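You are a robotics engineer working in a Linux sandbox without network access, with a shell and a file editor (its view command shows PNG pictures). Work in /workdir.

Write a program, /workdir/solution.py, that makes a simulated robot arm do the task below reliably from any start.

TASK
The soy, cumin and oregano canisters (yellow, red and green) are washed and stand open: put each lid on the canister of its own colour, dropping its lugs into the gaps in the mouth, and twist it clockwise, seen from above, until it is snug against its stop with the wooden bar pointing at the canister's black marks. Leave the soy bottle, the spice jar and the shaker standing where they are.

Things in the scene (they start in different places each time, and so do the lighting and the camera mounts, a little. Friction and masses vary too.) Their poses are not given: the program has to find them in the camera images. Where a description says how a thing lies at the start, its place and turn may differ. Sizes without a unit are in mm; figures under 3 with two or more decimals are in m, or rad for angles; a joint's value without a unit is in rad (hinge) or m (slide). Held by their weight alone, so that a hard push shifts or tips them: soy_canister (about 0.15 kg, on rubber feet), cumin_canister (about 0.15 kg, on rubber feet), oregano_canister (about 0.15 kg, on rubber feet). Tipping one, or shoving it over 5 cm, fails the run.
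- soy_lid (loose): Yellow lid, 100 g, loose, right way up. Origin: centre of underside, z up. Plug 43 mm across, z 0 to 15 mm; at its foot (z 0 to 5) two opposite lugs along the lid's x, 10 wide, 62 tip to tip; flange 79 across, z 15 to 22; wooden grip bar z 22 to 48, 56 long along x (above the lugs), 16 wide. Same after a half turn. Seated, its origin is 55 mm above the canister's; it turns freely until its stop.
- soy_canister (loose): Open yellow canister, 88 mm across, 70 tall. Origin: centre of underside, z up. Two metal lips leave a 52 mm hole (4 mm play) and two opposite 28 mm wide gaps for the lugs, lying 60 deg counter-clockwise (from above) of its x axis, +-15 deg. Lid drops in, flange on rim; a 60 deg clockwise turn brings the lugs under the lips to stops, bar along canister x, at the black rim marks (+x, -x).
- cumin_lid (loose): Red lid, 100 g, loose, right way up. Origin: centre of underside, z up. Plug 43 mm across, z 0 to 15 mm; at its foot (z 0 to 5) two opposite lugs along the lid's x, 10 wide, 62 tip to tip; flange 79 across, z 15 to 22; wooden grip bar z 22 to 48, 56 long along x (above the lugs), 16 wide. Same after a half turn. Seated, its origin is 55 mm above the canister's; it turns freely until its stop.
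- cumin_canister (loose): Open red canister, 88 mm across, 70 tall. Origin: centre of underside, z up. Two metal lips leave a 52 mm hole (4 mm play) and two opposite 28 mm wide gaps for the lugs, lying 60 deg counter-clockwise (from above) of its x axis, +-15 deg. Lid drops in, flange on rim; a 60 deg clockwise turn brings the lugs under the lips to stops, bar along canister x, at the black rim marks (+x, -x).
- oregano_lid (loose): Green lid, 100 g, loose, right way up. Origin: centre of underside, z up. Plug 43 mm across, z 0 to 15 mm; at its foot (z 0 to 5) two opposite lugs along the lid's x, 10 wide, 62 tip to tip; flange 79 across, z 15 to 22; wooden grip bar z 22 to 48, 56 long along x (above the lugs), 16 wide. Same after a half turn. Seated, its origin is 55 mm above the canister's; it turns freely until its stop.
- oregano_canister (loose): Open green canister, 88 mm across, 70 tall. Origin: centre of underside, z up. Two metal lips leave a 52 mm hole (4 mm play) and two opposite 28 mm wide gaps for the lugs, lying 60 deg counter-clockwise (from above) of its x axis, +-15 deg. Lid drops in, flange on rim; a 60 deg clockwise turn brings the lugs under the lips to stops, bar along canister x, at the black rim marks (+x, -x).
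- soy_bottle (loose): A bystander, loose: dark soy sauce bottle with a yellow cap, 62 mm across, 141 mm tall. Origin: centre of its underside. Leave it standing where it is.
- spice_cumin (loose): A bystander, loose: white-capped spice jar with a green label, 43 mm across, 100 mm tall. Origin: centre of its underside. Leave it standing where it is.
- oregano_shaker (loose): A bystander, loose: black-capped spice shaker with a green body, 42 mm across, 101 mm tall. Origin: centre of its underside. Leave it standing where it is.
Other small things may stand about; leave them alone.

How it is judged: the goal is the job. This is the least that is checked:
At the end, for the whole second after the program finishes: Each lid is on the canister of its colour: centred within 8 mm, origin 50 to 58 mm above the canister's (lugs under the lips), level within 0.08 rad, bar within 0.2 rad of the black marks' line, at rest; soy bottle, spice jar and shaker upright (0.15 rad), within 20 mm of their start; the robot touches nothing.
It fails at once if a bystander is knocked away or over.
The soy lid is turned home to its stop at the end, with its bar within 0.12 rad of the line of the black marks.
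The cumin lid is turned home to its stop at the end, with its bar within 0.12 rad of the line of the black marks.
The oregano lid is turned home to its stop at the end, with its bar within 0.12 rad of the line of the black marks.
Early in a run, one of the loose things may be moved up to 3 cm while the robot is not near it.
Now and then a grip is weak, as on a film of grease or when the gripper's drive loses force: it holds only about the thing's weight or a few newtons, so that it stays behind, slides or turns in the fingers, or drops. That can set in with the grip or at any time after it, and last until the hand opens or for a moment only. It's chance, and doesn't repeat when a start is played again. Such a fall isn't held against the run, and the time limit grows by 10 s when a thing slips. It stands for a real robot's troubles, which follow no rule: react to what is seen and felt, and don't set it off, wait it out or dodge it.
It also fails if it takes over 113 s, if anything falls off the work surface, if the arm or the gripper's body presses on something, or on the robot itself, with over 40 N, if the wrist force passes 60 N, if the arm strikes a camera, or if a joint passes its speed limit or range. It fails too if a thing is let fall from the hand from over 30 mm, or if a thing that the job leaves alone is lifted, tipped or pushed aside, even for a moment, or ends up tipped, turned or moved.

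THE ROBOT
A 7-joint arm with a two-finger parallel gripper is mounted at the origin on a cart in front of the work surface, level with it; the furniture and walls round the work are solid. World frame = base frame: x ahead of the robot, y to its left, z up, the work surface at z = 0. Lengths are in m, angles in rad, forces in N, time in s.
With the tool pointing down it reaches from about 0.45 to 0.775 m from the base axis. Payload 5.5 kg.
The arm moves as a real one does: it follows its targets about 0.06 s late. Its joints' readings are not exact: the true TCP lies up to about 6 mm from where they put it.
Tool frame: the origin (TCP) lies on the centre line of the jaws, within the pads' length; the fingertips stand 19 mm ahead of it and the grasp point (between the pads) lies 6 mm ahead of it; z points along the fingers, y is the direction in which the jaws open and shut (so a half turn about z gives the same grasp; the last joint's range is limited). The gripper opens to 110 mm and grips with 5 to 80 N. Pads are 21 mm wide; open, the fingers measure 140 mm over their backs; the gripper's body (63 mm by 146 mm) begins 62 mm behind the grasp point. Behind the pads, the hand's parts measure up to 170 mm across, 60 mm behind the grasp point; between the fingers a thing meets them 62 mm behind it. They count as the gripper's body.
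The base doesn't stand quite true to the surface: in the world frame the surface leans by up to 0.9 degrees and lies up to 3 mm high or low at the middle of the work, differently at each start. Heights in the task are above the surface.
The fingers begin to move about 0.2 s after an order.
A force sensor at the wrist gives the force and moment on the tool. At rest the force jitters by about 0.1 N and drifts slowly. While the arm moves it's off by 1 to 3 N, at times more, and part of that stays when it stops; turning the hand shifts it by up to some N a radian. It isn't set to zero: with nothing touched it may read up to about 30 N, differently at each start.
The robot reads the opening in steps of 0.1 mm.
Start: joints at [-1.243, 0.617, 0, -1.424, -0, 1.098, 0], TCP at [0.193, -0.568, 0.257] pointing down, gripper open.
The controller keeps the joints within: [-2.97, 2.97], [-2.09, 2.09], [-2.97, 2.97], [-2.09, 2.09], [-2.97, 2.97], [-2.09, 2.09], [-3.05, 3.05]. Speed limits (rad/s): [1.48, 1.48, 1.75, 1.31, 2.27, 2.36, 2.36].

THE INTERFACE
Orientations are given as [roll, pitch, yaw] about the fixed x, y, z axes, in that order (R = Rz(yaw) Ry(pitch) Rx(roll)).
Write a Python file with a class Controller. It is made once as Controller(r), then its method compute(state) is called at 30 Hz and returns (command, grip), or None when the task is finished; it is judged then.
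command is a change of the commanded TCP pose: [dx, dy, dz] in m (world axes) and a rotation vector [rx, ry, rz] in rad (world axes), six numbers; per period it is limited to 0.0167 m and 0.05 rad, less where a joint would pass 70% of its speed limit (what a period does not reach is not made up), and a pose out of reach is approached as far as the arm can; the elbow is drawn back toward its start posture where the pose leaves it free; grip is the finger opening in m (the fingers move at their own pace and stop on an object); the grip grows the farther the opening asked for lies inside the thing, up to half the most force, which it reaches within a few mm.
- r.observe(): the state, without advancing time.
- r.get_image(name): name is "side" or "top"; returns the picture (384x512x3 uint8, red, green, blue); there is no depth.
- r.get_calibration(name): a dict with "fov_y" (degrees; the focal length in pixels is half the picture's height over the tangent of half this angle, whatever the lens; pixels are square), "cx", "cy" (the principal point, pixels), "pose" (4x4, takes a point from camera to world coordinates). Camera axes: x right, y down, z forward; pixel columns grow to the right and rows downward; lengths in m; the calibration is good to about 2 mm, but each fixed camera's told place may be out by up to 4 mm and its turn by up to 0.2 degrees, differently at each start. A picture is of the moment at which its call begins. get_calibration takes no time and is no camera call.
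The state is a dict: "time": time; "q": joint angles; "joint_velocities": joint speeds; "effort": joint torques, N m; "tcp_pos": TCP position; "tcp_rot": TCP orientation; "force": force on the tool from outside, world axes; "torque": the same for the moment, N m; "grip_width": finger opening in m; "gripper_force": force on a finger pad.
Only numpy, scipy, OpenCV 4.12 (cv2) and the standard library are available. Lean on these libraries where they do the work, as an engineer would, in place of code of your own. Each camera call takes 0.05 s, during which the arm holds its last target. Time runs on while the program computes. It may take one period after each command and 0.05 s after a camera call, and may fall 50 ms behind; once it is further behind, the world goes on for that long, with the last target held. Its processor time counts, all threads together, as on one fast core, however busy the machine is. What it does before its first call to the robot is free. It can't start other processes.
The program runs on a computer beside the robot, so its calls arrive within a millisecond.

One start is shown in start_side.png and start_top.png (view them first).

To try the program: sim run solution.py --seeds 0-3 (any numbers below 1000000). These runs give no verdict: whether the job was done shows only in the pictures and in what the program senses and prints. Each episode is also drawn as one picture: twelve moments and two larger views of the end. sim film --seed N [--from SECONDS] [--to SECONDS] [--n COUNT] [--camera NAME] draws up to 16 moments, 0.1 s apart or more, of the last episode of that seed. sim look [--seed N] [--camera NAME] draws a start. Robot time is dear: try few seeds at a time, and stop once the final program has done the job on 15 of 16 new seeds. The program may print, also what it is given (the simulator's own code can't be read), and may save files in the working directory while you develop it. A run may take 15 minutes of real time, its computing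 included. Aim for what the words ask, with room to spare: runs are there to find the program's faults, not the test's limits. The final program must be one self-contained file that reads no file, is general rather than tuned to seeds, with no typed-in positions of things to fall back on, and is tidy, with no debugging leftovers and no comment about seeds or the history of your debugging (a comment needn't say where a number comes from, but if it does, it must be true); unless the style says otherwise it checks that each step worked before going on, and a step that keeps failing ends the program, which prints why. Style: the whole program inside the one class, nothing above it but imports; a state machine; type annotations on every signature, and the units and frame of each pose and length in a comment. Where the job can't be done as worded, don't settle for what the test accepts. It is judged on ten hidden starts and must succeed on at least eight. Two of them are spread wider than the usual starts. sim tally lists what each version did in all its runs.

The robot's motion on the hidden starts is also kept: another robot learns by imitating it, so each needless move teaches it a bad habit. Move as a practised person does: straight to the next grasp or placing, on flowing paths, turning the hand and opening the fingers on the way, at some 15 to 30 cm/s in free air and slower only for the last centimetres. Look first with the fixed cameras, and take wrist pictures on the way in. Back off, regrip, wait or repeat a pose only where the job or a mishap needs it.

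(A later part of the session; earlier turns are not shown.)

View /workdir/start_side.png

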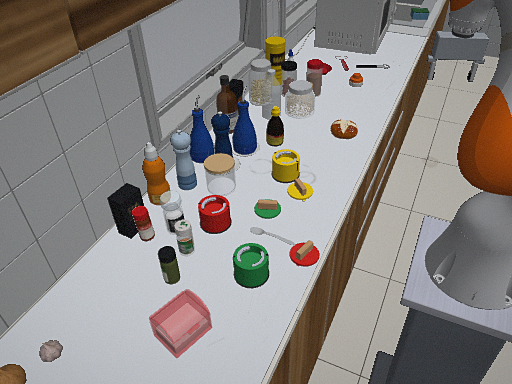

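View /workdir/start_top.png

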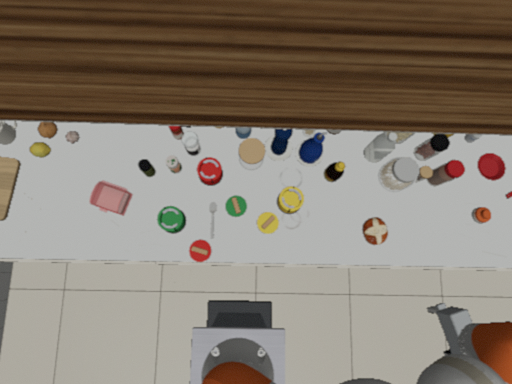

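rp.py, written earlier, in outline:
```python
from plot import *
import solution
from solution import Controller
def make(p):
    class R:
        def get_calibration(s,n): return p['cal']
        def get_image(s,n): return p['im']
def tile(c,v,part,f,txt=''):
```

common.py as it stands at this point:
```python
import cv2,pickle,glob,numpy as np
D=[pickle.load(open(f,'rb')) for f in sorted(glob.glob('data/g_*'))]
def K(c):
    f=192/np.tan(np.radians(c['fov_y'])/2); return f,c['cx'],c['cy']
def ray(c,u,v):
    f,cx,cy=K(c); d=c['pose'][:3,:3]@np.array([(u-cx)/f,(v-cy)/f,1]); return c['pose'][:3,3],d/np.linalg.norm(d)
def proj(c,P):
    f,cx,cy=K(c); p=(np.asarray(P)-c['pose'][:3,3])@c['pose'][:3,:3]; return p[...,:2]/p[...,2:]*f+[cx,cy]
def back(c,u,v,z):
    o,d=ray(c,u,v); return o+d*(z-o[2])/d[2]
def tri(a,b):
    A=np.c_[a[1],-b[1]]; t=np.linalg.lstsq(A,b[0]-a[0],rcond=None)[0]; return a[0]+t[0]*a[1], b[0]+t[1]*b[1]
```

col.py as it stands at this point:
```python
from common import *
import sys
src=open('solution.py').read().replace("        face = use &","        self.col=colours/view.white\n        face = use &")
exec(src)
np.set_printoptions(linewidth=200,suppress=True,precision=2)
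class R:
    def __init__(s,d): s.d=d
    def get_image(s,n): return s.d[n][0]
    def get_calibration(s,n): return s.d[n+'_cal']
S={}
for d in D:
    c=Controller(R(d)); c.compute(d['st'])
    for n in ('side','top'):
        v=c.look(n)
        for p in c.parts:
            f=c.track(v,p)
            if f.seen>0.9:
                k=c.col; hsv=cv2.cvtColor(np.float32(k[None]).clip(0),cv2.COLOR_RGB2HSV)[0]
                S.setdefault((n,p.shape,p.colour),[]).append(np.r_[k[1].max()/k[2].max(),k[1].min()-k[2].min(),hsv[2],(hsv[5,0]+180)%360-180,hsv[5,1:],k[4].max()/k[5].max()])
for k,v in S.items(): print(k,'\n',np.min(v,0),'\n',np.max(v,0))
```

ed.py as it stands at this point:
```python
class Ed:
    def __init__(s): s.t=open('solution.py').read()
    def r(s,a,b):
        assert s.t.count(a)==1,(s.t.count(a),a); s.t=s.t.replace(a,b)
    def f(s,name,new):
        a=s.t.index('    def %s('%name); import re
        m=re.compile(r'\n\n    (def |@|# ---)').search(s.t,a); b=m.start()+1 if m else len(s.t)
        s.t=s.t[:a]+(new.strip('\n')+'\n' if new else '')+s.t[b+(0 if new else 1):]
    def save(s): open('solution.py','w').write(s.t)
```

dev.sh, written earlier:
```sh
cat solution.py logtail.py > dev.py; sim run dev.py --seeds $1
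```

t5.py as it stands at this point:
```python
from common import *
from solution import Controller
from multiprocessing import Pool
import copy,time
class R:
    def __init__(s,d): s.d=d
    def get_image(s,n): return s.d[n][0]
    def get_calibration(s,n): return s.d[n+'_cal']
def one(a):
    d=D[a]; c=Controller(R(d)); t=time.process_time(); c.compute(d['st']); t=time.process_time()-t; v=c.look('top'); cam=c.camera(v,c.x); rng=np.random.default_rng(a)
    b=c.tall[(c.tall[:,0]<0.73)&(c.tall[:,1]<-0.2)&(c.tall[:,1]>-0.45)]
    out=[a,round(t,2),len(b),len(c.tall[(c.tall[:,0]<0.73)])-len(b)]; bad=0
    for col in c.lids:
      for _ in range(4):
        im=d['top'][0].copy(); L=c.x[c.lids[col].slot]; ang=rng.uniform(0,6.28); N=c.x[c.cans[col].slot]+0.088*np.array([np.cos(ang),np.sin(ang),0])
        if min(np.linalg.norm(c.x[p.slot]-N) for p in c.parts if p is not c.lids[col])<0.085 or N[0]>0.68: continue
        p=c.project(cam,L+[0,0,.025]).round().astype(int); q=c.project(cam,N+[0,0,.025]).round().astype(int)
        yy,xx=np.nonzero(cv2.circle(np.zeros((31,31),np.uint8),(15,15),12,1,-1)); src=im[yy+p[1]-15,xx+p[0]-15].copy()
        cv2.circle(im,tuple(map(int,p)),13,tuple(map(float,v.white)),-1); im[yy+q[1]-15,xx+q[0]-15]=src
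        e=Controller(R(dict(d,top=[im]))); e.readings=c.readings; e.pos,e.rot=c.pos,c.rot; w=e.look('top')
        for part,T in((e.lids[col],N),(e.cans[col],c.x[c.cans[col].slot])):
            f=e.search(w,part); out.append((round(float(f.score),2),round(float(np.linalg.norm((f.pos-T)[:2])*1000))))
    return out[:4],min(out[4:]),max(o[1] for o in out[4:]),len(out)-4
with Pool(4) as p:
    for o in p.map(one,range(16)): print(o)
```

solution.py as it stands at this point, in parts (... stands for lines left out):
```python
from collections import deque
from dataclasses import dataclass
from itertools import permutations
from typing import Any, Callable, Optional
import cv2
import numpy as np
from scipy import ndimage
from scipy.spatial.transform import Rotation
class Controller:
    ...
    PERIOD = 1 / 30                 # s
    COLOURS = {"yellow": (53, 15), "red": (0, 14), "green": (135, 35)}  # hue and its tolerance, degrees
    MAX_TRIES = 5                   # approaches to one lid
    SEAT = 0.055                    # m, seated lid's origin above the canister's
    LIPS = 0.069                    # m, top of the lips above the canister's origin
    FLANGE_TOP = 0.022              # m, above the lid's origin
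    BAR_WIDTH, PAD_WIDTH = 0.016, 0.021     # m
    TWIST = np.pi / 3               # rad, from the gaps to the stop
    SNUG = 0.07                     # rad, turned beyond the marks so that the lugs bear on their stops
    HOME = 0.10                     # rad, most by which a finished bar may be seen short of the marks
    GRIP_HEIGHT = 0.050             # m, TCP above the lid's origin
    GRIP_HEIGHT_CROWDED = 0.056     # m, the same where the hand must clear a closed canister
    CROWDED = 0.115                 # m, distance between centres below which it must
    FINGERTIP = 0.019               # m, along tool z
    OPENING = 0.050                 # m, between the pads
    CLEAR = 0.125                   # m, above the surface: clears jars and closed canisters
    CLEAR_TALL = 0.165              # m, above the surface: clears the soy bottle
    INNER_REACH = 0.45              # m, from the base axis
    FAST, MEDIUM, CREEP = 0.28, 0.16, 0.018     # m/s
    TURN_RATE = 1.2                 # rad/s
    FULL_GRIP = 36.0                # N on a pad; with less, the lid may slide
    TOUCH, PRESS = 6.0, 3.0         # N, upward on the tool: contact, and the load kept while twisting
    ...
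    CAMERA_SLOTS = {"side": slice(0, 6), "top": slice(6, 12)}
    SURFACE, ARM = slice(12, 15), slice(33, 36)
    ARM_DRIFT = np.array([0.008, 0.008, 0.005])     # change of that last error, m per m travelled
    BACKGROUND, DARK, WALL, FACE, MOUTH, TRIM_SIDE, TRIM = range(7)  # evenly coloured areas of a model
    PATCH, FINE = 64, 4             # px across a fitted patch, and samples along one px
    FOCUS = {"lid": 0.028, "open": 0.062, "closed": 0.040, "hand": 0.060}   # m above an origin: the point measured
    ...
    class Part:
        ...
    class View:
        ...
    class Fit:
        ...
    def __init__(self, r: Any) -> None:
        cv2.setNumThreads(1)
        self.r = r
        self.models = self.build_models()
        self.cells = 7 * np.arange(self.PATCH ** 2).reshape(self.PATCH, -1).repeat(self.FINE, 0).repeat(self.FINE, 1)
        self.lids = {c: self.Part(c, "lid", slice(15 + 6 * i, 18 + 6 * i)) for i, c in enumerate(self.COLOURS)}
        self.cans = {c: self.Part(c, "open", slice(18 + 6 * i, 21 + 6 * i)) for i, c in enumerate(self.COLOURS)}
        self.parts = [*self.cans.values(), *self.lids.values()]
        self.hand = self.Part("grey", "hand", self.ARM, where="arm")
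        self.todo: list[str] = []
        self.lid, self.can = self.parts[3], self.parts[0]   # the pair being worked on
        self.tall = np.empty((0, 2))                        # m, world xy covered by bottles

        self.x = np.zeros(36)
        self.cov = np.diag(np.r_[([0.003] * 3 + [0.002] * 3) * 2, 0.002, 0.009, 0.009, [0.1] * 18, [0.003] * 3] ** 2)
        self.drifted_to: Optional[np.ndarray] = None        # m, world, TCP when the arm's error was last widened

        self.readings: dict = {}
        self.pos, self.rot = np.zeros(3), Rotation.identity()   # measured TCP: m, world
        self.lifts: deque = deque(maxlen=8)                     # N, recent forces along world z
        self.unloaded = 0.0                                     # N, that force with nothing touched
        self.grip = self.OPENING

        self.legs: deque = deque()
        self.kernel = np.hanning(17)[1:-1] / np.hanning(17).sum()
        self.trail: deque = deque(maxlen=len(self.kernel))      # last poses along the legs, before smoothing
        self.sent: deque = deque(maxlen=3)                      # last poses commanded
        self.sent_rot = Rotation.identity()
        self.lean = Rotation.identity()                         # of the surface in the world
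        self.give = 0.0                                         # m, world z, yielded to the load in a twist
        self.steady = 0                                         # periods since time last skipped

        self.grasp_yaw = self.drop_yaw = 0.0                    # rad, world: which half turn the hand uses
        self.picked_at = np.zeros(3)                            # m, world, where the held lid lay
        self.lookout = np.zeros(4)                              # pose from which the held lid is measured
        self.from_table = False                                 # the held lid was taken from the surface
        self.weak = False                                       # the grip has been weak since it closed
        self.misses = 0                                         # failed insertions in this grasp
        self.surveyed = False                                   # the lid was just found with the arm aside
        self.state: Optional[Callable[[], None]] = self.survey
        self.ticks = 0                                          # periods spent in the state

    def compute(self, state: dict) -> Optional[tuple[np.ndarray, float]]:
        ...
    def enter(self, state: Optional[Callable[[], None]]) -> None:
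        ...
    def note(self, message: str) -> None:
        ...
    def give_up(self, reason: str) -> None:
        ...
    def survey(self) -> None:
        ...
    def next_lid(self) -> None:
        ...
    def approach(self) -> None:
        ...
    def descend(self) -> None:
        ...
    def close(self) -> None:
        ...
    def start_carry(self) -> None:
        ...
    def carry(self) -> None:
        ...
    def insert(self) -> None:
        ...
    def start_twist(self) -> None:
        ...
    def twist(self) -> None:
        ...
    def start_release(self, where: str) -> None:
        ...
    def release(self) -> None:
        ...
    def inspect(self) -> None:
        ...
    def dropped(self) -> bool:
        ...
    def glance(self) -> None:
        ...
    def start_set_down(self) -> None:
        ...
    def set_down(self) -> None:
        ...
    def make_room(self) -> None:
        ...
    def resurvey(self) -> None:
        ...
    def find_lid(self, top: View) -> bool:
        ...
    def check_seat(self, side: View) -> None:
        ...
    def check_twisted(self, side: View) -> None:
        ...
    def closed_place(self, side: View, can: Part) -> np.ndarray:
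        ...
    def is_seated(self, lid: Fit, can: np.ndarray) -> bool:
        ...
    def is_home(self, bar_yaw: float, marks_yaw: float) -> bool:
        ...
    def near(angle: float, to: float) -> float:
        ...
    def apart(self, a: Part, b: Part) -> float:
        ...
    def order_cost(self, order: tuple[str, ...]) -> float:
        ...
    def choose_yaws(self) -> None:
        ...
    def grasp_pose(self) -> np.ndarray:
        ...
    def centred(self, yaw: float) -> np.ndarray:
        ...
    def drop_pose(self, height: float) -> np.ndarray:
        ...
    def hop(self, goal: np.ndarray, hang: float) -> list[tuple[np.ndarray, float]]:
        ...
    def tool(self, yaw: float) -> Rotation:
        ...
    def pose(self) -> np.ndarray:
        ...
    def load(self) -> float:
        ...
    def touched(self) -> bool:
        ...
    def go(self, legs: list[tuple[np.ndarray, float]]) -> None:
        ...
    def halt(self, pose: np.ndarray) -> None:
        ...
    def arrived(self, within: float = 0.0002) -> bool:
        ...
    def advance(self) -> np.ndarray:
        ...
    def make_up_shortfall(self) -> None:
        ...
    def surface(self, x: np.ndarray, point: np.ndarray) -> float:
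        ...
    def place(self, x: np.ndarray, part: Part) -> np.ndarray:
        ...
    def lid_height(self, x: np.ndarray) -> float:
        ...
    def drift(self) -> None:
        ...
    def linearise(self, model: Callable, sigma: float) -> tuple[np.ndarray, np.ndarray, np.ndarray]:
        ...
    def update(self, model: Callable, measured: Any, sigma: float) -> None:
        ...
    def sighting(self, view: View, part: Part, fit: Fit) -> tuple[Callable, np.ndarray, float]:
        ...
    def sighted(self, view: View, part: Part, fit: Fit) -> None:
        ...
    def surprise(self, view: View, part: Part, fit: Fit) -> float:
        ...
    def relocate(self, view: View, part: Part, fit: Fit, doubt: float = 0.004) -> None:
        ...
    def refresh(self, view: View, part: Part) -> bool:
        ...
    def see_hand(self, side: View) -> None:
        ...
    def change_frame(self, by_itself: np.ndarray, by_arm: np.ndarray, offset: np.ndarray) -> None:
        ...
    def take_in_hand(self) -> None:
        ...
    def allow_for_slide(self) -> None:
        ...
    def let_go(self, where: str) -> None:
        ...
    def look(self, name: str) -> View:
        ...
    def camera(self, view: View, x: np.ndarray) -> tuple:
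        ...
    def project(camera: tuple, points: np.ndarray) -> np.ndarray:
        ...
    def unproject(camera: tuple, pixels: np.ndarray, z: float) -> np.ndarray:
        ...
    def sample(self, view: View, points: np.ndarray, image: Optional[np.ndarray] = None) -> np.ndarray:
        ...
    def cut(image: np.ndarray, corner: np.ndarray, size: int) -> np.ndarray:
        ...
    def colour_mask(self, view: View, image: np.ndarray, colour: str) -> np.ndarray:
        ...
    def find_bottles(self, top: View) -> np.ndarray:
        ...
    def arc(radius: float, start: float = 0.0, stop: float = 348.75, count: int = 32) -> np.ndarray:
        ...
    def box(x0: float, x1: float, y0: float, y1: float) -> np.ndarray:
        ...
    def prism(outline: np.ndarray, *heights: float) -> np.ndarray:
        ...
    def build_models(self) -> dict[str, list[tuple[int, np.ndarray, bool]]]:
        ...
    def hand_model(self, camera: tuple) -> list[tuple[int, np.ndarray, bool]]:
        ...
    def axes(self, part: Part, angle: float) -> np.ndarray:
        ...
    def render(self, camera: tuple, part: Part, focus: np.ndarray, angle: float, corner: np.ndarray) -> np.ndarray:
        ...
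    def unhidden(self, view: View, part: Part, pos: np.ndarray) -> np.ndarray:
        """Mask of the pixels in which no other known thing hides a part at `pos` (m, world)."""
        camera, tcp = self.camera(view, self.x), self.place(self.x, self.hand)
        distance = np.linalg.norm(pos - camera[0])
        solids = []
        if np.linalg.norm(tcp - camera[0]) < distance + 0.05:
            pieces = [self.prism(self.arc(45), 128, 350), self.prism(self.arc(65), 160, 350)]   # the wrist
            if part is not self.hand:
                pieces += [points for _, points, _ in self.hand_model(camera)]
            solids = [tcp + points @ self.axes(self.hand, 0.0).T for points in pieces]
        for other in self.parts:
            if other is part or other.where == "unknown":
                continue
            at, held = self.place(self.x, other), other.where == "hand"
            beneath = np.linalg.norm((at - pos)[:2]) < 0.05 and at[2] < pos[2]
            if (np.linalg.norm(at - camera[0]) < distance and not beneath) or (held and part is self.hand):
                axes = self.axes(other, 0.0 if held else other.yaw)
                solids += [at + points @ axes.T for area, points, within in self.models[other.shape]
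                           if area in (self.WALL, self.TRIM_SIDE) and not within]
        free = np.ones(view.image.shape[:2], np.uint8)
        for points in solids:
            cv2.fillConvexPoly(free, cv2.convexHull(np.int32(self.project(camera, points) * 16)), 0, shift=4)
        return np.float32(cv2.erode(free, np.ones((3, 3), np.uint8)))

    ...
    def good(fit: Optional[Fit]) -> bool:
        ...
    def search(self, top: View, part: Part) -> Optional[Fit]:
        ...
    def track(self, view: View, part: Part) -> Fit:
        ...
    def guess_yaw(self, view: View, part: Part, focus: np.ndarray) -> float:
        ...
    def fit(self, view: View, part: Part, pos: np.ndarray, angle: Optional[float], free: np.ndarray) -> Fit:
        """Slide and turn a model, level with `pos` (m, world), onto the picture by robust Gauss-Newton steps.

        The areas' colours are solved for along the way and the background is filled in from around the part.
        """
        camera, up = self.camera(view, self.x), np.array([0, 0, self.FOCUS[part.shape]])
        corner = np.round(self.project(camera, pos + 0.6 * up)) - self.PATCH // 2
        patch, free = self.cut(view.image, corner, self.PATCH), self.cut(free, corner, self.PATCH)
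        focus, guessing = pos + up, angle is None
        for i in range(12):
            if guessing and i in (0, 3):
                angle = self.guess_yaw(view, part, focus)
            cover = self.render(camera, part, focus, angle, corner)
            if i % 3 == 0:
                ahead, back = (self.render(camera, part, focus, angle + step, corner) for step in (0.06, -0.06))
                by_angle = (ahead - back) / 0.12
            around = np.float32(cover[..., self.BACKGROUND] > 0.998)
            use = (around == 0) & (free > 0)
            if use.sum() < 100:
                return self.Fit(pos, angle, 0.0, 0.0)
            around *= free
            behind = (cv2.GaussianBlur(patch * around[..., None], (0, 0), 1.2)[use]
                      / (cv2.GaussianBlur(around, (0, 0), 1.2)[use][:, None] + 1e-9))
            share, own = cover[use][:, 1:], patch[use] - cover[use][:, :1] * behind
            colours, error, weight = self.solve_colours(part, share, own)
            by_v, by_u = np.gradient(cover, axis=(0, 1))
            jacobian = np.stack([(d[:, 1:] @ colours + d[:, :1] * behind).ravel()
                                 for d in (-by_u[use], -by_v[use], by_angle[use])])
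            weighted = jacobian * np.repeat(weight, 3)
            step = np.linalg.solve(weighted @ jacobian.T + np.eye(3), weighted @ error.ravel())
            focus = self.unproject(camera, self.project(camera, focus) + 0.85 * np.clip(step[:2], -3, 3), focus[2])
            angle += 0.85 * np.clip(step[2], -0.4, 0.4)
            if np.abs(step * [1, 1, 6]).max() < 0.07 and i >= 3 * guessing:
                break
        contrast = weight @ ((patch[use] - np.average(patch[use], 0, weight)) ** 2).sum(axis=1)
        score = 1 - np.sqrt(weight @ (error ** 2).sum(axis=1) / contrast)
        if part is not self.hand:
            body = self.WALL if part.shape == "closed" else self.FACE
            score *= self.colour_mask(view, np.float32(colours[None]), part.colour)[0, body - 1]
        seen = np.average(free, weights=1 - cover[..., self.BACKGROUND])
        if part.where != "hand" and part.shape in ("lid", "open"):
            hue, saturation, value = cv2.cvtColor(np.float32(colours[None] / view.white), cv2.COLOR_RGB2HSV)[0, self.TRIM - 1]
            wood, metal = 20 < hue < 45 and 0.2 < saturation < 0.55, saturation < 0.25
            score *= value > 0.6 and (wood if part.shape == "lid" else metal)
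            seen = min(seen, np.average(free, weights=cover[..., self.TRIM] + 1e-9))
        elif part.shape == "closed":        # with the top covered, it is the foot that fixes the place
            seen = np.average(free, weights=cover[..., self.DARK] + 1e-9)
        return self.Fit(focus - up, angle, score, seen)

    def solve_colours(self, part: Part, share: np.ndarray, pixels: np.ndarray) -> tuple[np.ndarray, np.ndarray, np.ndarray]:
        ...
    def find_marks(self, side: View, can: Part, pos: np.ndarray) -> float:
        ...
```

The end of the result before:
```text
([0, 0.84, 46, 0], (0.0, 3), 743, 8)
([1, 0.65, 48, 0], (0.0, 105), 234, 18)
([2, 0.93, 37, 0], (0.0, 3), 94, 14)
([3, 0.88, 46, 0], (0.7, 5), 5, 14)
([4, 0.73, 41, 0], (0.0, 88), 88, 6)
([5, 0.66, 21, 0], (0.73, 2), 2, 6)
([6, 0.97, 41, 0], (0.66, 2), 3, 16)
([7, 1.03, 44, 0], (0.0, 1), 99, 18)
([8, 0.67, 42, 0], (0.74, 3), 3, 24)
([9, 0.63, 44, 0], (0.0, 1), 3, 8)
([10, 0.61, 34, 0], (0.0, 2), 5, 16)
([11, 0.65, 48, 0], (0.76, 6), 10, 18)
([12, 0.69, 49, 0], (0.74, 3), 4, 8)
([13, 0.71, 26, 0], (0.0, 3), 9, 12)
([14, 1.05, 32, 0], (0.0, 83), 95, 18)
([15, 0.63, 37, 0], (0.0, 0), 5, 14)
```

```bash
cd /workdir; export OMP_NUM_THREADS=1; python3 - <<'E'
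s=open('t5.py').read()
s=s.replace("f=e.search(w,part); out","f=e.search(w,part)\n            if f.score<0.55: cv2.imwrite(f'bad_{a}_{col}_{part.shape}_{int(np.linalg.norm((f.pos-T)[:2])*1000)}.png',cv2.resize(e.cut(im,e.project(cam,T).round()-32,64)[:,:,::-1],None,fx=4,fy=4))\n            out")
exec(s)
import glob
T=[]
for f in sorted(glob.glob('bad_*')): t=cv2.imread(f); cv2.putText(t,f[4:-4],(2,15),0,0.6,(255,0,0),2); T.append(t)
from rp import sheet; sheet(T,6)
E
rm bad_*
```

View /workdir/a.png

```text
([0, 1.09, 46, 0], (0.0, 3), 743, 8)
([1, 0.93, 48, 0], (0.0, 105), 234, 18)
([2, 1.01, 37, 0], (0.0, 3), 94, 14)
([3, 0.75, 46, 0], (0.7, 5), 5, 14)
([4, 0.67, 41, 0], (0.0, 88), 88, 6)
([5, 0.91, 21, 0], (0.73, 2), 2, 6)
([6, 0.58, 41, 0], (0.66, 2), 3, 16)
([7, 0.6, 44, 0], (0.0, 1), 99, 18)
([8, 1.1, 42, 0], (0.74, 3), 3, 24)
([9, 0.66, 44, 0], (0.0, 1), 3, 8)
([10, 0.62, 34, 0], (0.0, 2), 5, 16)
([11, 0.89, 48, 0], (0.76, 6), 10, 18)
([12, 0.7, 49, 0], (0.74, 3), 4, 8)
([13, 0.63, 26, 0], (0.0, 3), 9, 12)
([14, 0.62, 32, 0], (0.0, 83), 95, 18)
([15, 0.77, 37, 0], (0.0, 0), 5, 14)
```

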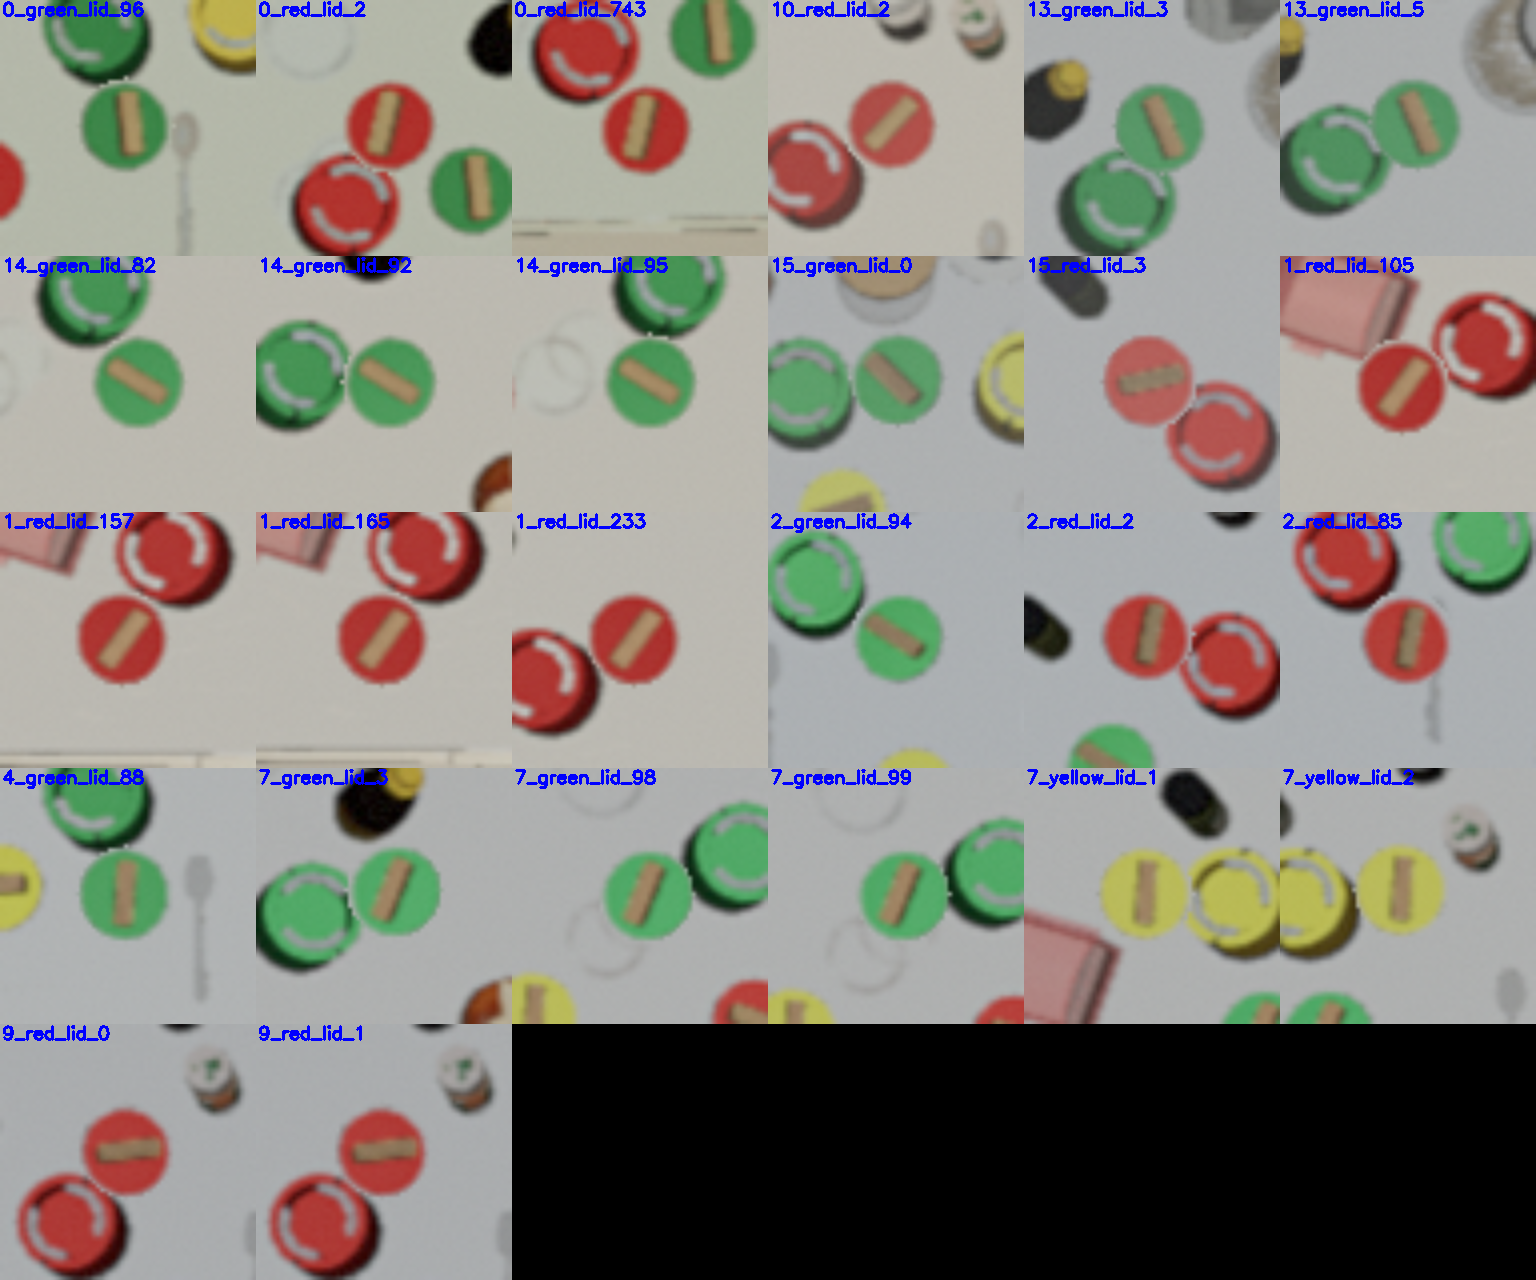

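```bash
cd /workdir; export OMP_NUM_THREADS=1; cat > col.py <<'E'
from common import *
src=open('solution.py').read().replace("        contrast = weight","        w=cover[use][:,self.TRIM]**4+1e-12; self.col=np.average(patch[use],0,w)/view.white; self.sol=colours/view.white\n        contrast = weight").replace("        if part is not self.hand:\n            body","        self.raw=score\n        if part is not self.hand:\n            body")
exec(src)
np.set_printoptions(linewidth=200,suppress=True,precision=2)
class R:
    def __init__(s,d): s.d=d
    def get_image(s,n): return s.d[n][0]
    def get_calibration(s,n): return s.d[n+'_cal']
S={}
hsv=lambda k:cv2.cvtColor(np.float32(k[None,None]).clip(0),cv2.COLOR_RGB2HSV)[0,0]
for d in D:
    c=Controller(R(d)); c.compute(d['st'])
    for n in ('side','top'):
        v=c.look(n)
        for p in c.parts:
            for ok,q in ((1,p),(0,(c.lids if p.shape=='open' else c.cans)[p.colour])):
                w=p.where; p.where='table' if ok else 'unknown'
                f=c.fit(v,q,c.x[p.slot],None,c.unhidden(v,q,c.x[p.slot])); p.where=w
                k=c.col; S.setdefault((ok,q.shape,n,p.colour),[]).append(np.r_[c.raw,f.score,k[0]-k[1],k[1]-k[2],k[0],np.linalg.norm(k-c.sol[2]),hsv(c.sol[5])])
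for k in sorted(S): print(k,np.min(S[k],0),np.max(S[k],0))
E
python3 col.py
```

```text
(0, 'lid', 'side', 'green') [  0.34   0.    -0.41   0.14   0.21   0.2  131.94   0.3    0.63] [  0.74   0.    -0.18   0.3    0.55   0.8  141.08   0.7    1.  ]
(0, 'lid', 'side', 'red') [ 0.31  0.    0.21 -0.01  0.7   0.08  0.02  0.3   0.7 ] [  0.75   0.     0.81   0.03   1.05   0.71 359.83   0.86   1.11]
(0, 'lid', 'side', 'yellow') [ 0.53  0.    0.01  0.4   0.85  0.18 47.18  0.51  0.89] [ 0.72  0.    0.15  0.86  1.08  0.86 59.16  0.96  1.12]
(0, 'lid', 'top', 'green') [  0.43   0.    -0.44   0.2    0.41   0.06 130.02   0.38   0.73] [  0.6    0.    -0.27   0.33   0.59   0.36 137.25   0.54   0.97]
(0, 'lid', 'top', 'red') [ 0.48  0.    0.38 -0.    0.84  0.06  0.07  0.47  0.85] [0.64 0.   0.65 0.03 1.03 0.29 3.08 0.73 1.05]
(0, 'lid', 'top', 'yellow') [ 0.11  0.    0.    0.41  1.01  0.03 46.3   0.44  1.03] [ 0.5   0.    0.14  0.58  1.06  0.15 59.81  0.62  1.07]
(0, 'open', 'side', 'green') [ 0.62  0.   -0.05 -0.    0.76  0.    9.85  0.    0.92] [  0.75   0.     0.09   0.09   1.     0.25 245.91   0.04   1.04]
(0, 'open', 'side', 'red') [  0.58   0.    -0.    -0.     0.97   0.   149.37   0.     0.97] [  0.74   0.     0.07   0.01   1.     0.14 344.8    0.02   1.03]
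(0, 'open', 'side', 'yellow') [ 0.54  0.    0.    0.    0.83  0.01 41.82  0.    0.95] [  0.69   0.65   0.05   0.12   1.     0.39 234.07   0.08   1.06]
(0, 'open', 'top', 'green') [  0.53   0.    -0.49   0.13   0.35   0.18 120.18   0.16   0.68] [  0.64   0.54  -0.12   0.37   0.79   0.45 139.01   0.67   0.99]
(0, 'open', 'top', 'red') [0.52 0.   0.2  0.01 0.87 0.19 0.31 0.29 0.86] [  0.69   0.     0.69   0.05   1.02   0.59 359.83   0.85   1.07]
(0, 'open', 'top', 'yellow') [ 0.45  0.    0.    0.17  0.96  0.14 45.62  0.27  0.98] [ 0.58  0.    0.13  0.57  1.06  0.27 60.84  0.64  1.1 ]
(1, 'lid', 'side', 'green') [ 0.84  0.84  0.12  0.12  0.74  0.37 26.65  0.28  0.77] [ 0.93  0.93  0.17  0.24  0.91  0.82 34.21  0.46  0.96]
(1, 'lid', 'side', 'red') [ 0.87  0.87  0.13  0.15  0.78  0.41 29.32  0.37  0.76] [ 0.92  0.92  0.2   0.22  0.94  0.84 37.31  0.45  0.96]
(1, 'lid', 'side', 'yellow') [ 0.8   0.8   0.14  0.16  0.77  0.33 28.25  0.37  0.76] [ 0.9   0.9   0.18  0.25  0.94  0.64 34.64  0.46  0.95]
(1, 'lid', 'top', 'green') [ 0.87  0.87  0.09  0.13  0.8   0.33 24.32  0.3   0.83] [ 0.9   0.9   0.16  0.2   0.93  0.61 30.91  0.43  0.99]
(1, 'lid', 'top', 'red') [ 0.85  0.85  0.11  0.13  0.8   0.28 35.55  0.26  0.8 ] [ 0.9   0.9   0.16  0.2   0.94  0.65 42.8   0.36  0.95]
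(1, 'lid', 'top', 'yellow') [ 0.83  0.83  0.09  0.14  0.81  0.22 28.33  0.28  0.79] [ 0.89  0.89  0.16  0.21  0.94  0.43 34.96  0.38  0.94]
(1, 'open', 'side', 'green') [  0.84   0.84  -0.15   0.01   0.57   0.43 170.96   0.01   0.8 ] [  0.91   0.91  -0.05   0.09   0.78   0.7  285.64   0.08   1.  ]
(1, 'open', 'side', 'red') [  0.84   0.84   0.07  -0.03   0.75   0.54 198.34   0.01   0.78] [  0.92   0.92   0.22   0.     0.89   0.92 339.26   0.09   1.01]
(1, 'open', 'side', 'yellow') [ 0.73  0.73 -0.01  0.05  0.78  0.41 26.02  0.01  0.81] [  0.89   0.89   0.05   0.23   0.93   0.74 349.16   0.11   1.04]
(1, 'open', 'top', 'green') [  0.85   0.85  -0.11  -0.04   0.74   0.35 238.61   0.04   0.89] [  0.89   0.89  -0.03   0.07   0.89   0.74 313.05   0.12   1.11]
(1, 'open', 'top', 'red') [  0.85   0.85   0.04  -0.05   0.84   0.47 186.45   0.03   0.9 ] [  0.88   0.88   0.12  -0.01   0.96   0.87 239.25   0.19   1.16]
(1, 'open', 'top', 'yellow') [  0.81   0.81  -0.02   0.01   0.86   0.3  215.35   0.01   0.87] [  0.89   0.89   0.03   0.1    0.97   0.47 346.86   0.16   1.1 ]
```

```bash
cd /workdir; export OMP_NUM_THREADS=1; cat > e8.py <<'E'
from ed import Ed
e=Ed()
a=e.t.index('        if part.where != "hand" and part.shape in ("lid", "open"):'); b=e.t.index("            seen = min(seen,")
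e.t=e.t[:a]+'''        if part.where != "hand" and part.shape in ("lid", "open"):
            red, green, blue = np.average(patch[use], 0, cover[use][:, self.TRIM] ** 4 + 1e-12) / view.white
            wood = 0.04 < red - green < 0.3 and 0.07 < green - blue < 0.32
            trim = colours[self.TRIM - 1] / view.white
            metal = trim.max() > 0.6 and trim.min() > 0.7 * trim.max()
            score *= wood if part.shape == "lid" else metal
'''+e.t[b:]
e.save()
E
python3 e8.py; python3 t5.py
```

```text
([0, 0.67, 46, 0], (0.0, 3), 743, 8)
([1, 0.81, 48, 0], (0.0, 105), 234, 18)
([2, 1.0, 37, 0], (0.0, 3), 94, 14)
([3, 0.86, 46, 0], (0.7, 5), 5, 14)
([4, 0.62, 41, 0], (0.75, 4), 6, 6)
([5, 0.56, 21, 0], (0.73, 2), 2, 6)
([6, 0.85, 41, 0], (0.66, 2), 3, 16)
([7, 0.57, 44, 0], (0.0, 1), 99, 18)
([8, 0.87, 42, 0], (0.74, 3), 3, 24)
([9, 0.57, 44, 0], (0.72, 1), 3, 8)
([10, 0.58, 34, 0], (0.67, 3), 5, 16)
([11, 0.61, 48, 0], (0.76, 6), 10, 18)
([12, 0.59, 49, 0], (0.74, 3), 4, 8)
([13, 0.87, 26, 0], (0.0, 3), 9, 12)
([14, 0.59, 32, 0], (0.0, 83), 95, 18)
([15, 0.59, 37, 0], (0.0, 0), 5, 14)
```

```bash
cd /workdir; export OMP_NUM_THREADS=1; python3 - <<'E'
src=open('solution.py').read().replace("            score *= wood if","            self.dbg.append((pos[:2].round(3),(focus[:2]).round(3),i,round(angle,2),round(score,2),np.round([red,green,blue],2)))\n            score *= wood if").replace("        self.r = r\n","        self.r = r; self.dbg=[]\n")
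open('sdbg.py','w').write(src)
s=open('t5.py').read().replace('from solution','from sdbg').replace("f=e.search(w,part); out","e.dbg=[]; f=e.search(w,part)\n            if f.score<0.55: print(a,col,T.round(3),round(c.lids[col].yaw,2),e.dbg)\n            out").replace("range(16)","[0,1,7,14]")
exec(s)
E
```

```text
0 red [ 0.593 -0.246  0.001] -0.23 [(array([ 0.592, -0.244]), array([ 0.592, -0.244]), 3, np.float64(-0.38), np.float64(0.77), array([0.79, 0.48, 0.37], dtype=float32)), (array([0.591, 0.485]), array([0.596, 0.474]), 11, np.float64(1.56), np.float64(0.36), array([1.  , 0.74, 0.72], dtype=float32)), (array([ 0.52 , -0.201]), array([ 0.514, -0.19 ]), 11, np.float64(-1.44), np.float64(0.6), array([0.96, 0.38, 0.38], dtype=float32))]
0 red [ 0.449 -0.254  0.001] -0.23 [(array([0.591, 0.485]), array([0.596, 0.474]), 11, np.float64(1.56), np.float64(0.36), array([1.  , 0.74, 0.72], dtype=float32)), (array([ 0.52 , -0.205]), array([ 0.509, -0.2  ]), 11, np.float64(0.47), np.float64(0.47), array([0.96, 0.38, 0.38], dtype=float32)), (array([ 0.448, -0.252]), array([ 0.449, -0.251]), 4, np.float64(-0.38), np.float64(0.76), array([0.78, 0.47, 0.36], dtype=float32))]
0 green [ 0.571  0.158 -0.001] 0.05 [(array([0.663, 0.191]), array([0.659, 0.197]), 11, np.float64(-0.62), np.float64(0.53), array([0.37, 0.72, 0.45], dtype=float32)), (array([0.57 , 0.161]), array([0.57 , 0.162]), 3, np.float64(0.11), np.float64(0.74), array([0.57, 0.59, 0.39], dtype=float32))]
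1 red [0.514 0.404 0.002] -0.64 [(array([0.597, 0.481]), array([0.588, 0.478]), 11, np.float64(0.47), np.float64(0.34), array([1.  , 0.76, 0.75], dtype=float32)), (array([0.553, 0.333]), array([0.554, 0.331]), 11, np.float64(-1.68), np.float64(0.28), array([0.92, 0.33, 0.32], dtype=float32)), (array([0.542, 0.401]), array([0.539, 0.395]), 6, np.float64(0.81), np.float64(0.4), array([0.88, 0.53, 0.46], dtype=float32))]
1 red [0.469 0.364 0.002] -0.64 [(array([0.597, 0.481]), array([0.588, 0.478]), 11, np.float64(-1.37), np.float64(0.34), array([1.  , 0.77, 0.75], dtype=float32)), (array([0.553, 0.333]), array([0.554, 0.331]), 11, np.float64(-1.72), np.float64(0.29), array([0.92, 0.33, 0.32], dtype=float32)), (array([0.474, 0.365]), array([0.473, 0.364]), 3, np.float64(-0.57), np.float64(0.77), array([0.86, 0.47, 0.38], dtype=float32))]
1 red [0.588 0.245 0.002] -0.64 [(array([0.597, 0.481]), array([0.588, 0.478]), 11, np.float64(-1.37), np.float64(0.34), array([1.  , 0.77, 0.75], dtype=float32)), (array([0.59 , 0.247]), array([0.592, 0.247]), 3, np.float64(-0.6), np.float64(0.78), array([0.85, 0.53, 0.42], dtype=float32)), (array([0.553, 0.329]), array([0.56 , 0.327]), 11, np.float64(-1.8), np.float64(0.52), array([0.92, 0.33, 0.31], dtype=float32))]
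1 red [0.473 0.37  0.002] -0.64 [(array([0.597, 0.481]), array([0.588, 0.479]), 11, np.float64(-0.26), np.float64(0.34), array([1.  , 0.76, 0.75], dtype=float32)), (array([0.553, 0.333]), array([0.554, 0.331]), 11, np.float64(-1.74), np.float64(0.29), array([0.92, 0.33, 0.32], dtype=float32)), (array([0.478, 0.372]), array([0.477, 0.372]), 3, np.float64(-0.58), np.float64(0.78), array([0.86, 0.46, 0.38], dtype=float32))]
14 green [ 0.522 -0.258  0.001] 1.04 [(array([ 0.612, -0.28 ]), array([ 0.616, -0.272]), 11, np.float64(-0.5), np.float64(0.55), array([0.41, 0.79, 0.51], dtype=float32)), (array([ 0.521, -0.259]), array([ 0.52 , -0.259]), 4, np.float64(1.0), np.float64(0.79), array([0.72, 0.73, 0.52], dtype=float32))]
14 green [ 0.529 -0.314  0.001] 1.04 [(array([ 0.609, -0.28 ]), array([ 0.606, -0.284]), 8, np.float64(-0.98), np.float64(0.45), array([0.39, 0.79, 0.5 ], dtype=float32)), (array([ 0.528, -0.317]), array([ 0.528, -0.317]), 3, np.float64(1.0), np.float64(0.78), array([0.69, 0.73, 0.51], dtype=float32))]
14 green [ 0.606 -0.364  0.001] 1.04 [(array([ 0.612, -0.28 ]), array([ 0.616, -0.272]), 9, np.float64(-0.48), np.float64(0.55), array([0.4 , 0.79, 0.5 ], dtype=float32)), (array([ 0.605, -0.363]), array([ 0.605, -0.364]), 3, np.float64(0.98), np.float64(0.76), array([0.61, 0.74, 0.5 ], dtype=float32))]
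7 yellow [0.655 0.375 0.003] -0.1 [(array([0.655, 0.375]), array([0.655, 0.376]), 4, np.float64(0.02), np.float64(0.69), array([0.94, 0.9 , 0.49], dtype=float32)), (array([0.647, 0.296]), array([0.647, 0.293]), 11, np.float64(-2.16), np.float64(0.5), array([1.05, 1.05, 0.48], dtype=float32))]
7 green [ 0.622 -0.38  -0.003] -0.37 [(array([ 0.62 , -0.381]), array([ 0.622, -0.383]), 4, np.float64(-0.42), np.float64(0.66), array([0.57, 0.71, 0.46], dtype=float32)), (array([ 0.603, -0.304]), array([ 0.597, -0.304]), 11, np.float64(-0.83), np.float64(0.41), array([0.48, 0.95, 0.59], dtype=float32))]
7 green [ 0.568 -0.212 -0.003] -0.37 [(array([ 0.603, -0.304]), array([ 0.595, -0.307]), 11, np.float64(-0.9), np.float64(0.49), array([0.47, 0.95, 0.59], dtype=float32)), (array([ 0.567, -0.219]), array([ 0.566, -0.217]), 3, np.float64(-0.41), np.float64(0.72), array([0.68, 0.67, 0.46], dtype=float32))]
7 green [ 0.581 -0.209 -0.003] -0.37 [(array([ 0.603, -0.304]), array([ 0.595, -0.307]), 11, np.float64(-0.77), np.float64(0.49), array([0.47, 0.95, 0.59], dtype=float32)), (array([ 0.582, -0.216]), array([ 0.58 , -0.214]), 4, np.float64(-0.38), np.float64(0.72), array([0.69, 0.67, 0.46], dtype=float32))]
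([0, 1.11, 46, 0], (0.0, 3), 743, 8)
([1, 0.66, 48, 0], (0.0, 105), 234, 18)
([7, 1.02, 44, 0], (0.0, 1), 99, 18)
([14, 1.08, 32, 0], (0.0, 83), 95, 18)
```

```bash
cd /workdir; export OMP_NUM_THREADS=1; cat > e9.py <<'E'
from ed import Ed
e=Ed()
e.r('''            red, green, blue = np.average(patch[use], 0, cover[use][:, self.TRIM] ** 4 + 1e-12) / view.white
            wood = 0.04 < red - green < 0.3 and 0.07 < green - blue < 0.32
''','''            red, green, blue = (patch[use] / view.white).T
            wooden = (np.abs(red - green - 0.16) < 0.11) & (np.abs(green - blue - 0.18) < 0.1)
            wood = np.average(wooden, weights=cover[use][:, self.TRIM] ** 2 + 1e-12) > 0.3
''')
e.save()
E
python3 e9.py; python3 t5.py; python3 col.py | cut -c1-45,95-120;  bash dev.sh 12-19
```

```text
([0, 1.21, 46, 0], (0.74, 4), 5, 8)
([1, 0.92, 48, 0], (0.0, 105), 105, 18)
([2, 1.14, 37, 0], (0.0, 3), 4, 14)
([3, 0.91, 46, 0], (0.7, 5), 5, 14)
([4, 0.93, 41, 0], (0.75, 4), 6, 6)
([5, 0.98, 21, 0], (0.73, 2), 2, 6)
([6, 0.92, 41, 0], (0.66, 2), 3, 16)
([7, 0.6, 44, 0], (0.0, 1), 5, 18)
([8, 0.88, 42, 0], (0.74, 3), 3, 24)
([9, 1.02, 44, 0], (0.72, 1), 3, 8)
([10, 0.78, 34, 0], (0.67, 3), 5, 16)
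([11, 0.67, 48, 0], (0.76, 6), 10, 18)
([12, 1.07, 49, 0], (0.74, 3), 4, 8)
([13, 0.6, 26, 0], (0.72, 5), 9, 12)
([14, 1.11, 32, 0], (0.0, 92), 92, 18)
([15, 0.71, 37, 0], (0.71, 0), 5, 14)
(0, 'lid', 'side', 'green') [  0.34   0.    -  0.74   0.    -0.18   0.3
(0, 'lid', 'side', 'red') [ 0.31  0.    0.21      0.81   0.03   1.05   
(0, 'lid', 'side', 'yellow') [ 0.53  0.    0..    0.15  0.86  1.08  0.8
(0, 'lid', 'top', 'green') [  0.43   0.    -0 0.6    0.    -0.27   0.33
(0, 'lid', 'top', 'red') [ 0.48  0.    0.38 -65 0.03 1.03 0.29 3.08 0.7
(0, 'lid', 'top', 'yellow') [ 0.11  0.    0.     0.14  0.58  1.06  0.15
(0, 'open', 'side', 'green') [ 0.62  0.   -0. 0.     0.09   0.09   1.  
(0, 'open', 'side', 'red') [  0.58   0.    -0 0.74   0.     0.07   0.01
(0, 'open', 'side', 'yellow') [ 0.54  0.    0  0.65   0.05   0.12   1. 
(0, 'open', 'top', 'green') [  0.53   0.    -  0.64   0.54  -0.12   0.3
(0, 'open', 'top', 'red') [0.52 0.   0.2  0.0   0.05   1.02   0.59 359.
(0, 'open', 'top', 'yellow') [ 0.45  0.    0..52  0.13  0.57  1.06  0.2
(1, 'lid', 'side', 'green') [ 0.84  0.84  0.193  0.17  0.24  0.91  0.82
(1, 'lid', 'side', 'red') [ 0.87  0.87  0.13   0.2   0.22  0.94  0.84 3
(1, 'lid', 'side', 'yellow') [ 0.8   0.8   0..9   0.18  0.25  0.94  0.6
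(1, 'lid', 'top', 'green') [ 0.87  0.87  0.09   0.16  0.2   0.93  0.61 
(1, 'lid', 'top', 'red') [ 0.85  0.85  0.11   0.16  0.2   0.94  0.65 42
(1, 'lid', 'top', 'yellow') [ 0.83  0.83  0.089  0.16  0.21  0.94  0.43
(1, 'open', 'side', 'green') [  0.84   0.84  [  0.91   0.91  -0.05   0.
(1, 'open', 'side', 'red') [  0.84   0.84   0 0.92   0.92   0.22   0.  
(1, 'open', 'side', 'yellow') [ 0.73  0.73 -0  0.89   0.05   0.23   0.9
(1, 'open', 'top', 'green') [  0.85   0.85  -  0.89   0.89  -0.03   0.0
(1, 'open', 'top', 'red') [  0.85   0.85   0.0.88   0.88   0.12  -0.01 
(1, 'open', 'top', 'yellow') [  0.81   0.81  [  0.89   0.89   0.03   0.
seed 12: ran (27.58 s, 0.63 s of it while the program computed)
  peaks (forces smoothed over 0.04 s; joint_speed as a share of its limit): {'wrist_N': 24.28, 'joint_speed': 0.66}
  printed:
      7.2 green contact err 0.4 mm, inhand [ 0.7 -0.  49.2] recentre [-0.1  0.3]
      10.1 side red lid table score 0.91 seen 1.00 ang -0.851 (-0.847) d [20.1  8.7] sur 40.5
    10.1 s: the red lid has moved
         CHECK green can turned -0.058 moved [ 0.4 -0.8] short -0.012 off [0.2 0.4]
      15.5 red contact err 0.3 mm, inhand [-0.4 -0.  50.2] recentre [-0.1  0.3]
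      23.4 yellow contact err 0.7 mm, inhand [-0.1 -0.  49.8] recentre [-0.3  0.4]
         CHECK yellow can turned -0.046 moved [ 0.4 -0. ] short -0.024 off [-0.  0.]
         CHECK red can turned -0.090 moved [ 0.4 -0.6] short 0.020 off [-0.1  0.6]
    26.1 s: all lids are on
seed 13: ran (35.24 s, 0.86 s of it while the program computed)
  peaks (forces smoothed over 0.04 s; joint_speed as a share of its limit): {'wrist_N': 23.09, 'joint_speed': 0.7}
  printed:
      4.8 side green open table score 0.90 seen 0.98 ang -0.003 (-0.006) d [ 14.2 -19.3] sur 20.6
    4.8 s: the green canister has moved
      6.6 green contact err 0.2 mm, inhand [ 0.1 -0.  48.6] recentre [ 0.7 -0.5]
      16.6 red contact err 0.0 mm, inhand [-0.9 -0.1 48.9] recentre [ 0.4 -0.5]
      20.4 side green lid twisted score 0.00 seen 1.00 ang 0.497 (-0.073) d [ 7.  -7.3] sur 5.1
      20.4 side green closed table score 0.00 seen 1.00 ang 1.211 (-0.003) d [-0.2  4.6] sur 3.6
    20.4 s: the green lid does not look home
    22.5 s: the yellow lid has slid in the fingers
      24.3 yellow contact err 1.6 mm, inhand [ 0.7 -0.  54.8] recentre [-0.2  0.9]
         CHECK green can turned -0.189 moved [ 0.1 -1.1] short 0.126 off [-1.   0.7]
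    28.9 s: the green lid is found again: seated
         CHECK yellow can turned -0.065 moved [0.1 0.5] short -0.005 off [-1.4  0.4]
         CHECK red can turned -0.061 moved [-0.4  0.5] short -0.009 off [ 0.2 -0.1]
         CHECK green can turned -0.122 moved [0.1 0.6] short 0.052 off [-0.5  1.2]
    33.8 s: all lids are on
seed 14: ran (28.04 s, 0.53 s of it while the program computed)
  peaks (forces smoothed over 0.04 s; joint_speed as a share of its limit): {'wrist_N': 15.37, 'joint_speed': 0.7}
  printed:
      8.1 red contact err 0.1 mm, inhand [ 0.4 -0.  49.4] recentre [0. 0.]
      15.8 yellow contact err 0.4 mm, inhand [-0.1  0.  50.5] recentre [-0.1  0.2]
      18.8 side green lid table score 0.89 seen 1.00 ang 1.043 (1.038) d [-14.4   5.4] sur 25.5
    18.8 s: the green lid has moved
         CHECK yellow can turned -0.076 moved [0.1 0. ] short 0.006 off [-0.4  0.4]
         CHECK red can turned -0.070 moved [ 0.6 -0.9] short 0.000 off [-0.8  0.8]
      23.9 green contact err 0.6 mm, inhand [ 1.2  0.  50.3] recentre [-0.4  0.5]
         CHECK green can turned -0.109 moved [ 0.6 -0.9] short 0.039 off [-1.3  1.4]
    26.6 s: all lids are on
seed 15: ran (28.11 s, 0.42 s of it while the program computed)
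  peaks (forces smoothed over 0.04 s; joint_speed as a share of its limit): {'wrist_N': 20.32, 'joint_speed': 0.45}
  printed:
      8.2 red contact err 1.1 mm, inhand [-4.2 -0.3 50.8] recentre [-0.5  0.9]
      10.9 side grey hand arm score 0.88 seen 0.66 ang 0.002 (0.000) d [ 4.7 -0.8] sur 3.6
      15.8 green contact err -0.9 mm, inhand [-0.  -0.1 48.3] recentre [ 0.4 -0.7]
         CHECK red can turned -0.061 moved [0.  0.2] short -0.009 off [ 0.7 -0.6]
         CHECK green can turned 0.000 moved [-0.  -0.3] short -0.070 off [0.3 0.1]
      22.0 side yellow open table score 0.87 seen 0.96 ang -0.442 (-0.467) d [-12.3 -23. ] sur 35.6
    22.0 s: the yellow canister has moved
      23.9 yellow contact err -0.5 mm, inhand [ 1.5 -0.  55.8] recentre [ 0.1 -0.4]
         CHECK yellow can turned -0.064 moved [-0.2 -0.5] short -0.006 off [-0.1  0.1]
    26.7 s: all lids are on
seed 16: ran (27.15 s, 0.2 s of it while the program computed)
  peaks (forces smoothed over 0.04 s; joint_speed as a share of its limit): {'wrist_N': 23.88, 'joint_speed': 0.69}
  printed:
      6.9 red contact err 0.4 mm, inhand [-1.7 -0.1 47. ] recentre [-0.2  0.4]
         CHECK red can turned 0.015 moved [ 0.1 -1.3] short -0.085 off [1.5 0.5]
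      12.7 side yellow open table score 0.88 seen 1.00 ang -0.145 (-0.149) d [ 0.5 29.5] sur 48.8
    12.7 s: the yellow canister has moved
      14.8 yellow contact err -0.1 mm, inhand [ 0.4 -0.1 48.7] recentre [ 0.1 -0.1]
         CHECK yellow can turned -0.065 moved [0.2 0.2] short -0.005 off [0.3 0.1]
      23.1 green contact err 0.3 mm, inhand [-0.5 -0.  50.1] recentre [-0.1  0.4]
         CHECK green can turned -0.104 moved [ 0.1 -1.5] short 0.034 off [0.  1.4]
    25.8 s: all lids are on
seed 17: ran (26.31 s, 0.49 s of it while the program computed)
  peaks (forces smoothed over 0.04 s; joint_speed as a share of its limit): {'wrist_N': 28.91, 'joint_speed': 0.7}
  printed:
      5.5 side red open table score 0.89 seen 1.00 ang 0.112 (0.105) d [15.  16.8] sur 32.9
    5.5 s: the red canister has moved
      7.5 red contact err -0.4 mm, inhand [ 1.2  0.  48.2] recentre [ 0.1 -0.4]
      14.5 green contact err 0.7 mm, inhand [ 0.4 -0.  55.6] recentre [-0.4  0.5]
      22.1 yellow contact err 0.6 mm, inhand [ 0.7 -0.  49. ] recentre [0.4 0.5]
         CHECK yellow can turned -0.035 moved [0.  0.7] short -0.035 off [-1.  -0.1]
         CHECK red can turned -0.112 moved [ 0.4 -0.3] short 0.042 off [-0.8  0.2]
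         CHECK green can turned -0.035 moved [0.5 0.2] short -0.035 off [-0.3  0.2]
    24.9 s: all lids are on
seed 18: ran (27.5 s, 0.62 s of it while the program computed)
  peaks (forces smoothed over 0.04 s; joint_speed as a share of its limit): {'wrist_N': 22.32, 'joint_speed': 0.55}
  printed:
      6.1 side green open table score 0.90 seen 1.00 ang 0.128 (0.144) d [16.7 -1.9] sur 26.2
    6.1 s: the green canister has moved
      8.1 green contact err 0.6 mm, inhand [-0.2 -0.1 49.4] recentre [-0.3  0.5]
      15.7 red contact err 0.3 mm, inhand [ 0.4 -0.  49.4] recentre [-0.1  0.2]
         CHECK red can turned -0.085 moved [-0.1  0.4] short 0.015 off [-0.6  0.7]
         CHECK green can turned -0.145 moved [ 0.3 -0.8] short 0.075 off [0.4 0.4]
      21.7 side grey hand arm score 0.70 seen 0.59 ang -0.024 (0.000) d [-1.8  2.6] sur 0.8
      23.4 yellow contact err 0.1 mm, inhand [ 0.   0.  50.2] recentre [-0.1  0.1]
         CHECK yellow can turned -0.049 moved [ 0.7 -0.8] short -0.021 off [-1.2  0.7]
    26.1 s: all lids are on
seed 19: ran (56.1 s, 2.05 s of it while the program computed)
  peaks (forces smoothed over 0.04 s; joint_speed as a share of its limit): {'wrist_N': 27.25, 'joint_speed': 0.7}
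  printed:
      6.6 yellow contact err -0.5 mm, inhand [ 2.1 -0.  49.9] recentre [ 0.1 -0.4]
      14.8 green contact err -0.2 mm, inhand [ 0.2 -0.1 49. ] recentre [ 0.  -0.1]
      18.8 side yellow lid twisted score 0.70 seen 1.00 ang 3.072 (2.628) d [-9.5 15.9] sur 10.0
    18.8 s: the yellow lid does not look home
      20.3 side red open table score 0.90 seen 1.00 ang -0.069 (-0.064) d [-28.6   0.9] sur 50.1
    20.3 s: the red canister has moved
      22.4 red contact err -0.1 mm, inhand [ 2.1 -0.  48.9] recentre [ 1.  -0.2]
         CHECK yellow can turned -0.045 moved [0.6 0.2] short -0.038 off [-0.8  0.3]
    27.8 s: the yellow lid is found again: home
         CHECK red can turned -0.053 moved [0.3 0.9] short -0.017 off [-0.9  0.2]
         CHECK green can turned 0.746 moved [ 0.6 -1. ] short -0.816 off [0.7 0.7]
    28.3 s: the green lid does not look home
         CHECK green can turned 0.746 moved [ 0.7 -1. ] short -0.839 off [0.5 0.8]
    28.7 s: the green lid is found again: seated
         CHECK green can turned 0.000 moved [-1.   0.9] short -0.839 off [0.6 0. ]
    34.0 s: the green lid does not look home
         CHECK green can turned 0.000 moved [-1.1  0.9] short -0.843 off [ 0.7 -0. ]
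    35.6 s: the green lid is found again: seated
         CHECK green can turned 0.000 moved [-0.2  0.3] short -0.843 off [-0.6  0.5]
    41.3 s: the green lid does not look home
         CHECK green can turned 0.000 moved [-0.2  0.4] short -0.870 off [-0.7  0.6]
    43.0 s: the green lid is found again: seated
         CHECK green can turned 0.000 moved [-1.1  1.8] short -0.870 off [ 0.1 -0.5]
    47.1 s: the green lid does not look home
         CHECK green can turned 0.000 moved [-0.9  1.7] short -0.881 off [-0.1 -0.3]
    48.8 s: the green lid is found again: seated
         CHECK green can turned 0.000 moved [-0.1  0.5] short -0.881 off [-0.   0.8]
    52.7 s: the green lid does not look home
         CHECK green can turned 0.000 moved [-0.2  0.3] short -0.890 off [0. 1.]
    54.4 s: the green lid is found again: seated
    54.4 s: stopping: the green lid is not home after 5 tries
seed 12 drawn, picture: /workdir/pics/film_41_12.png
seed 13 drawn, picture: /workdir/pics/film_41_13.png
seed 14 drawn, picture: /workdir/pics/film_41_14.png
seed 15 drawn, picture: /workdir/pics/film_41_15.png
seed 16 drawn, picture: /workdir/pics/film_41_16.png
seed 17 drawn, picture: /workdir/pics/film_41_17.png
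seed 18 drawn, picture: /workdir/pics/film_41_18.png
seed 19 drawn, picture: /workdir/pics/film_41_19.png
8 run
```

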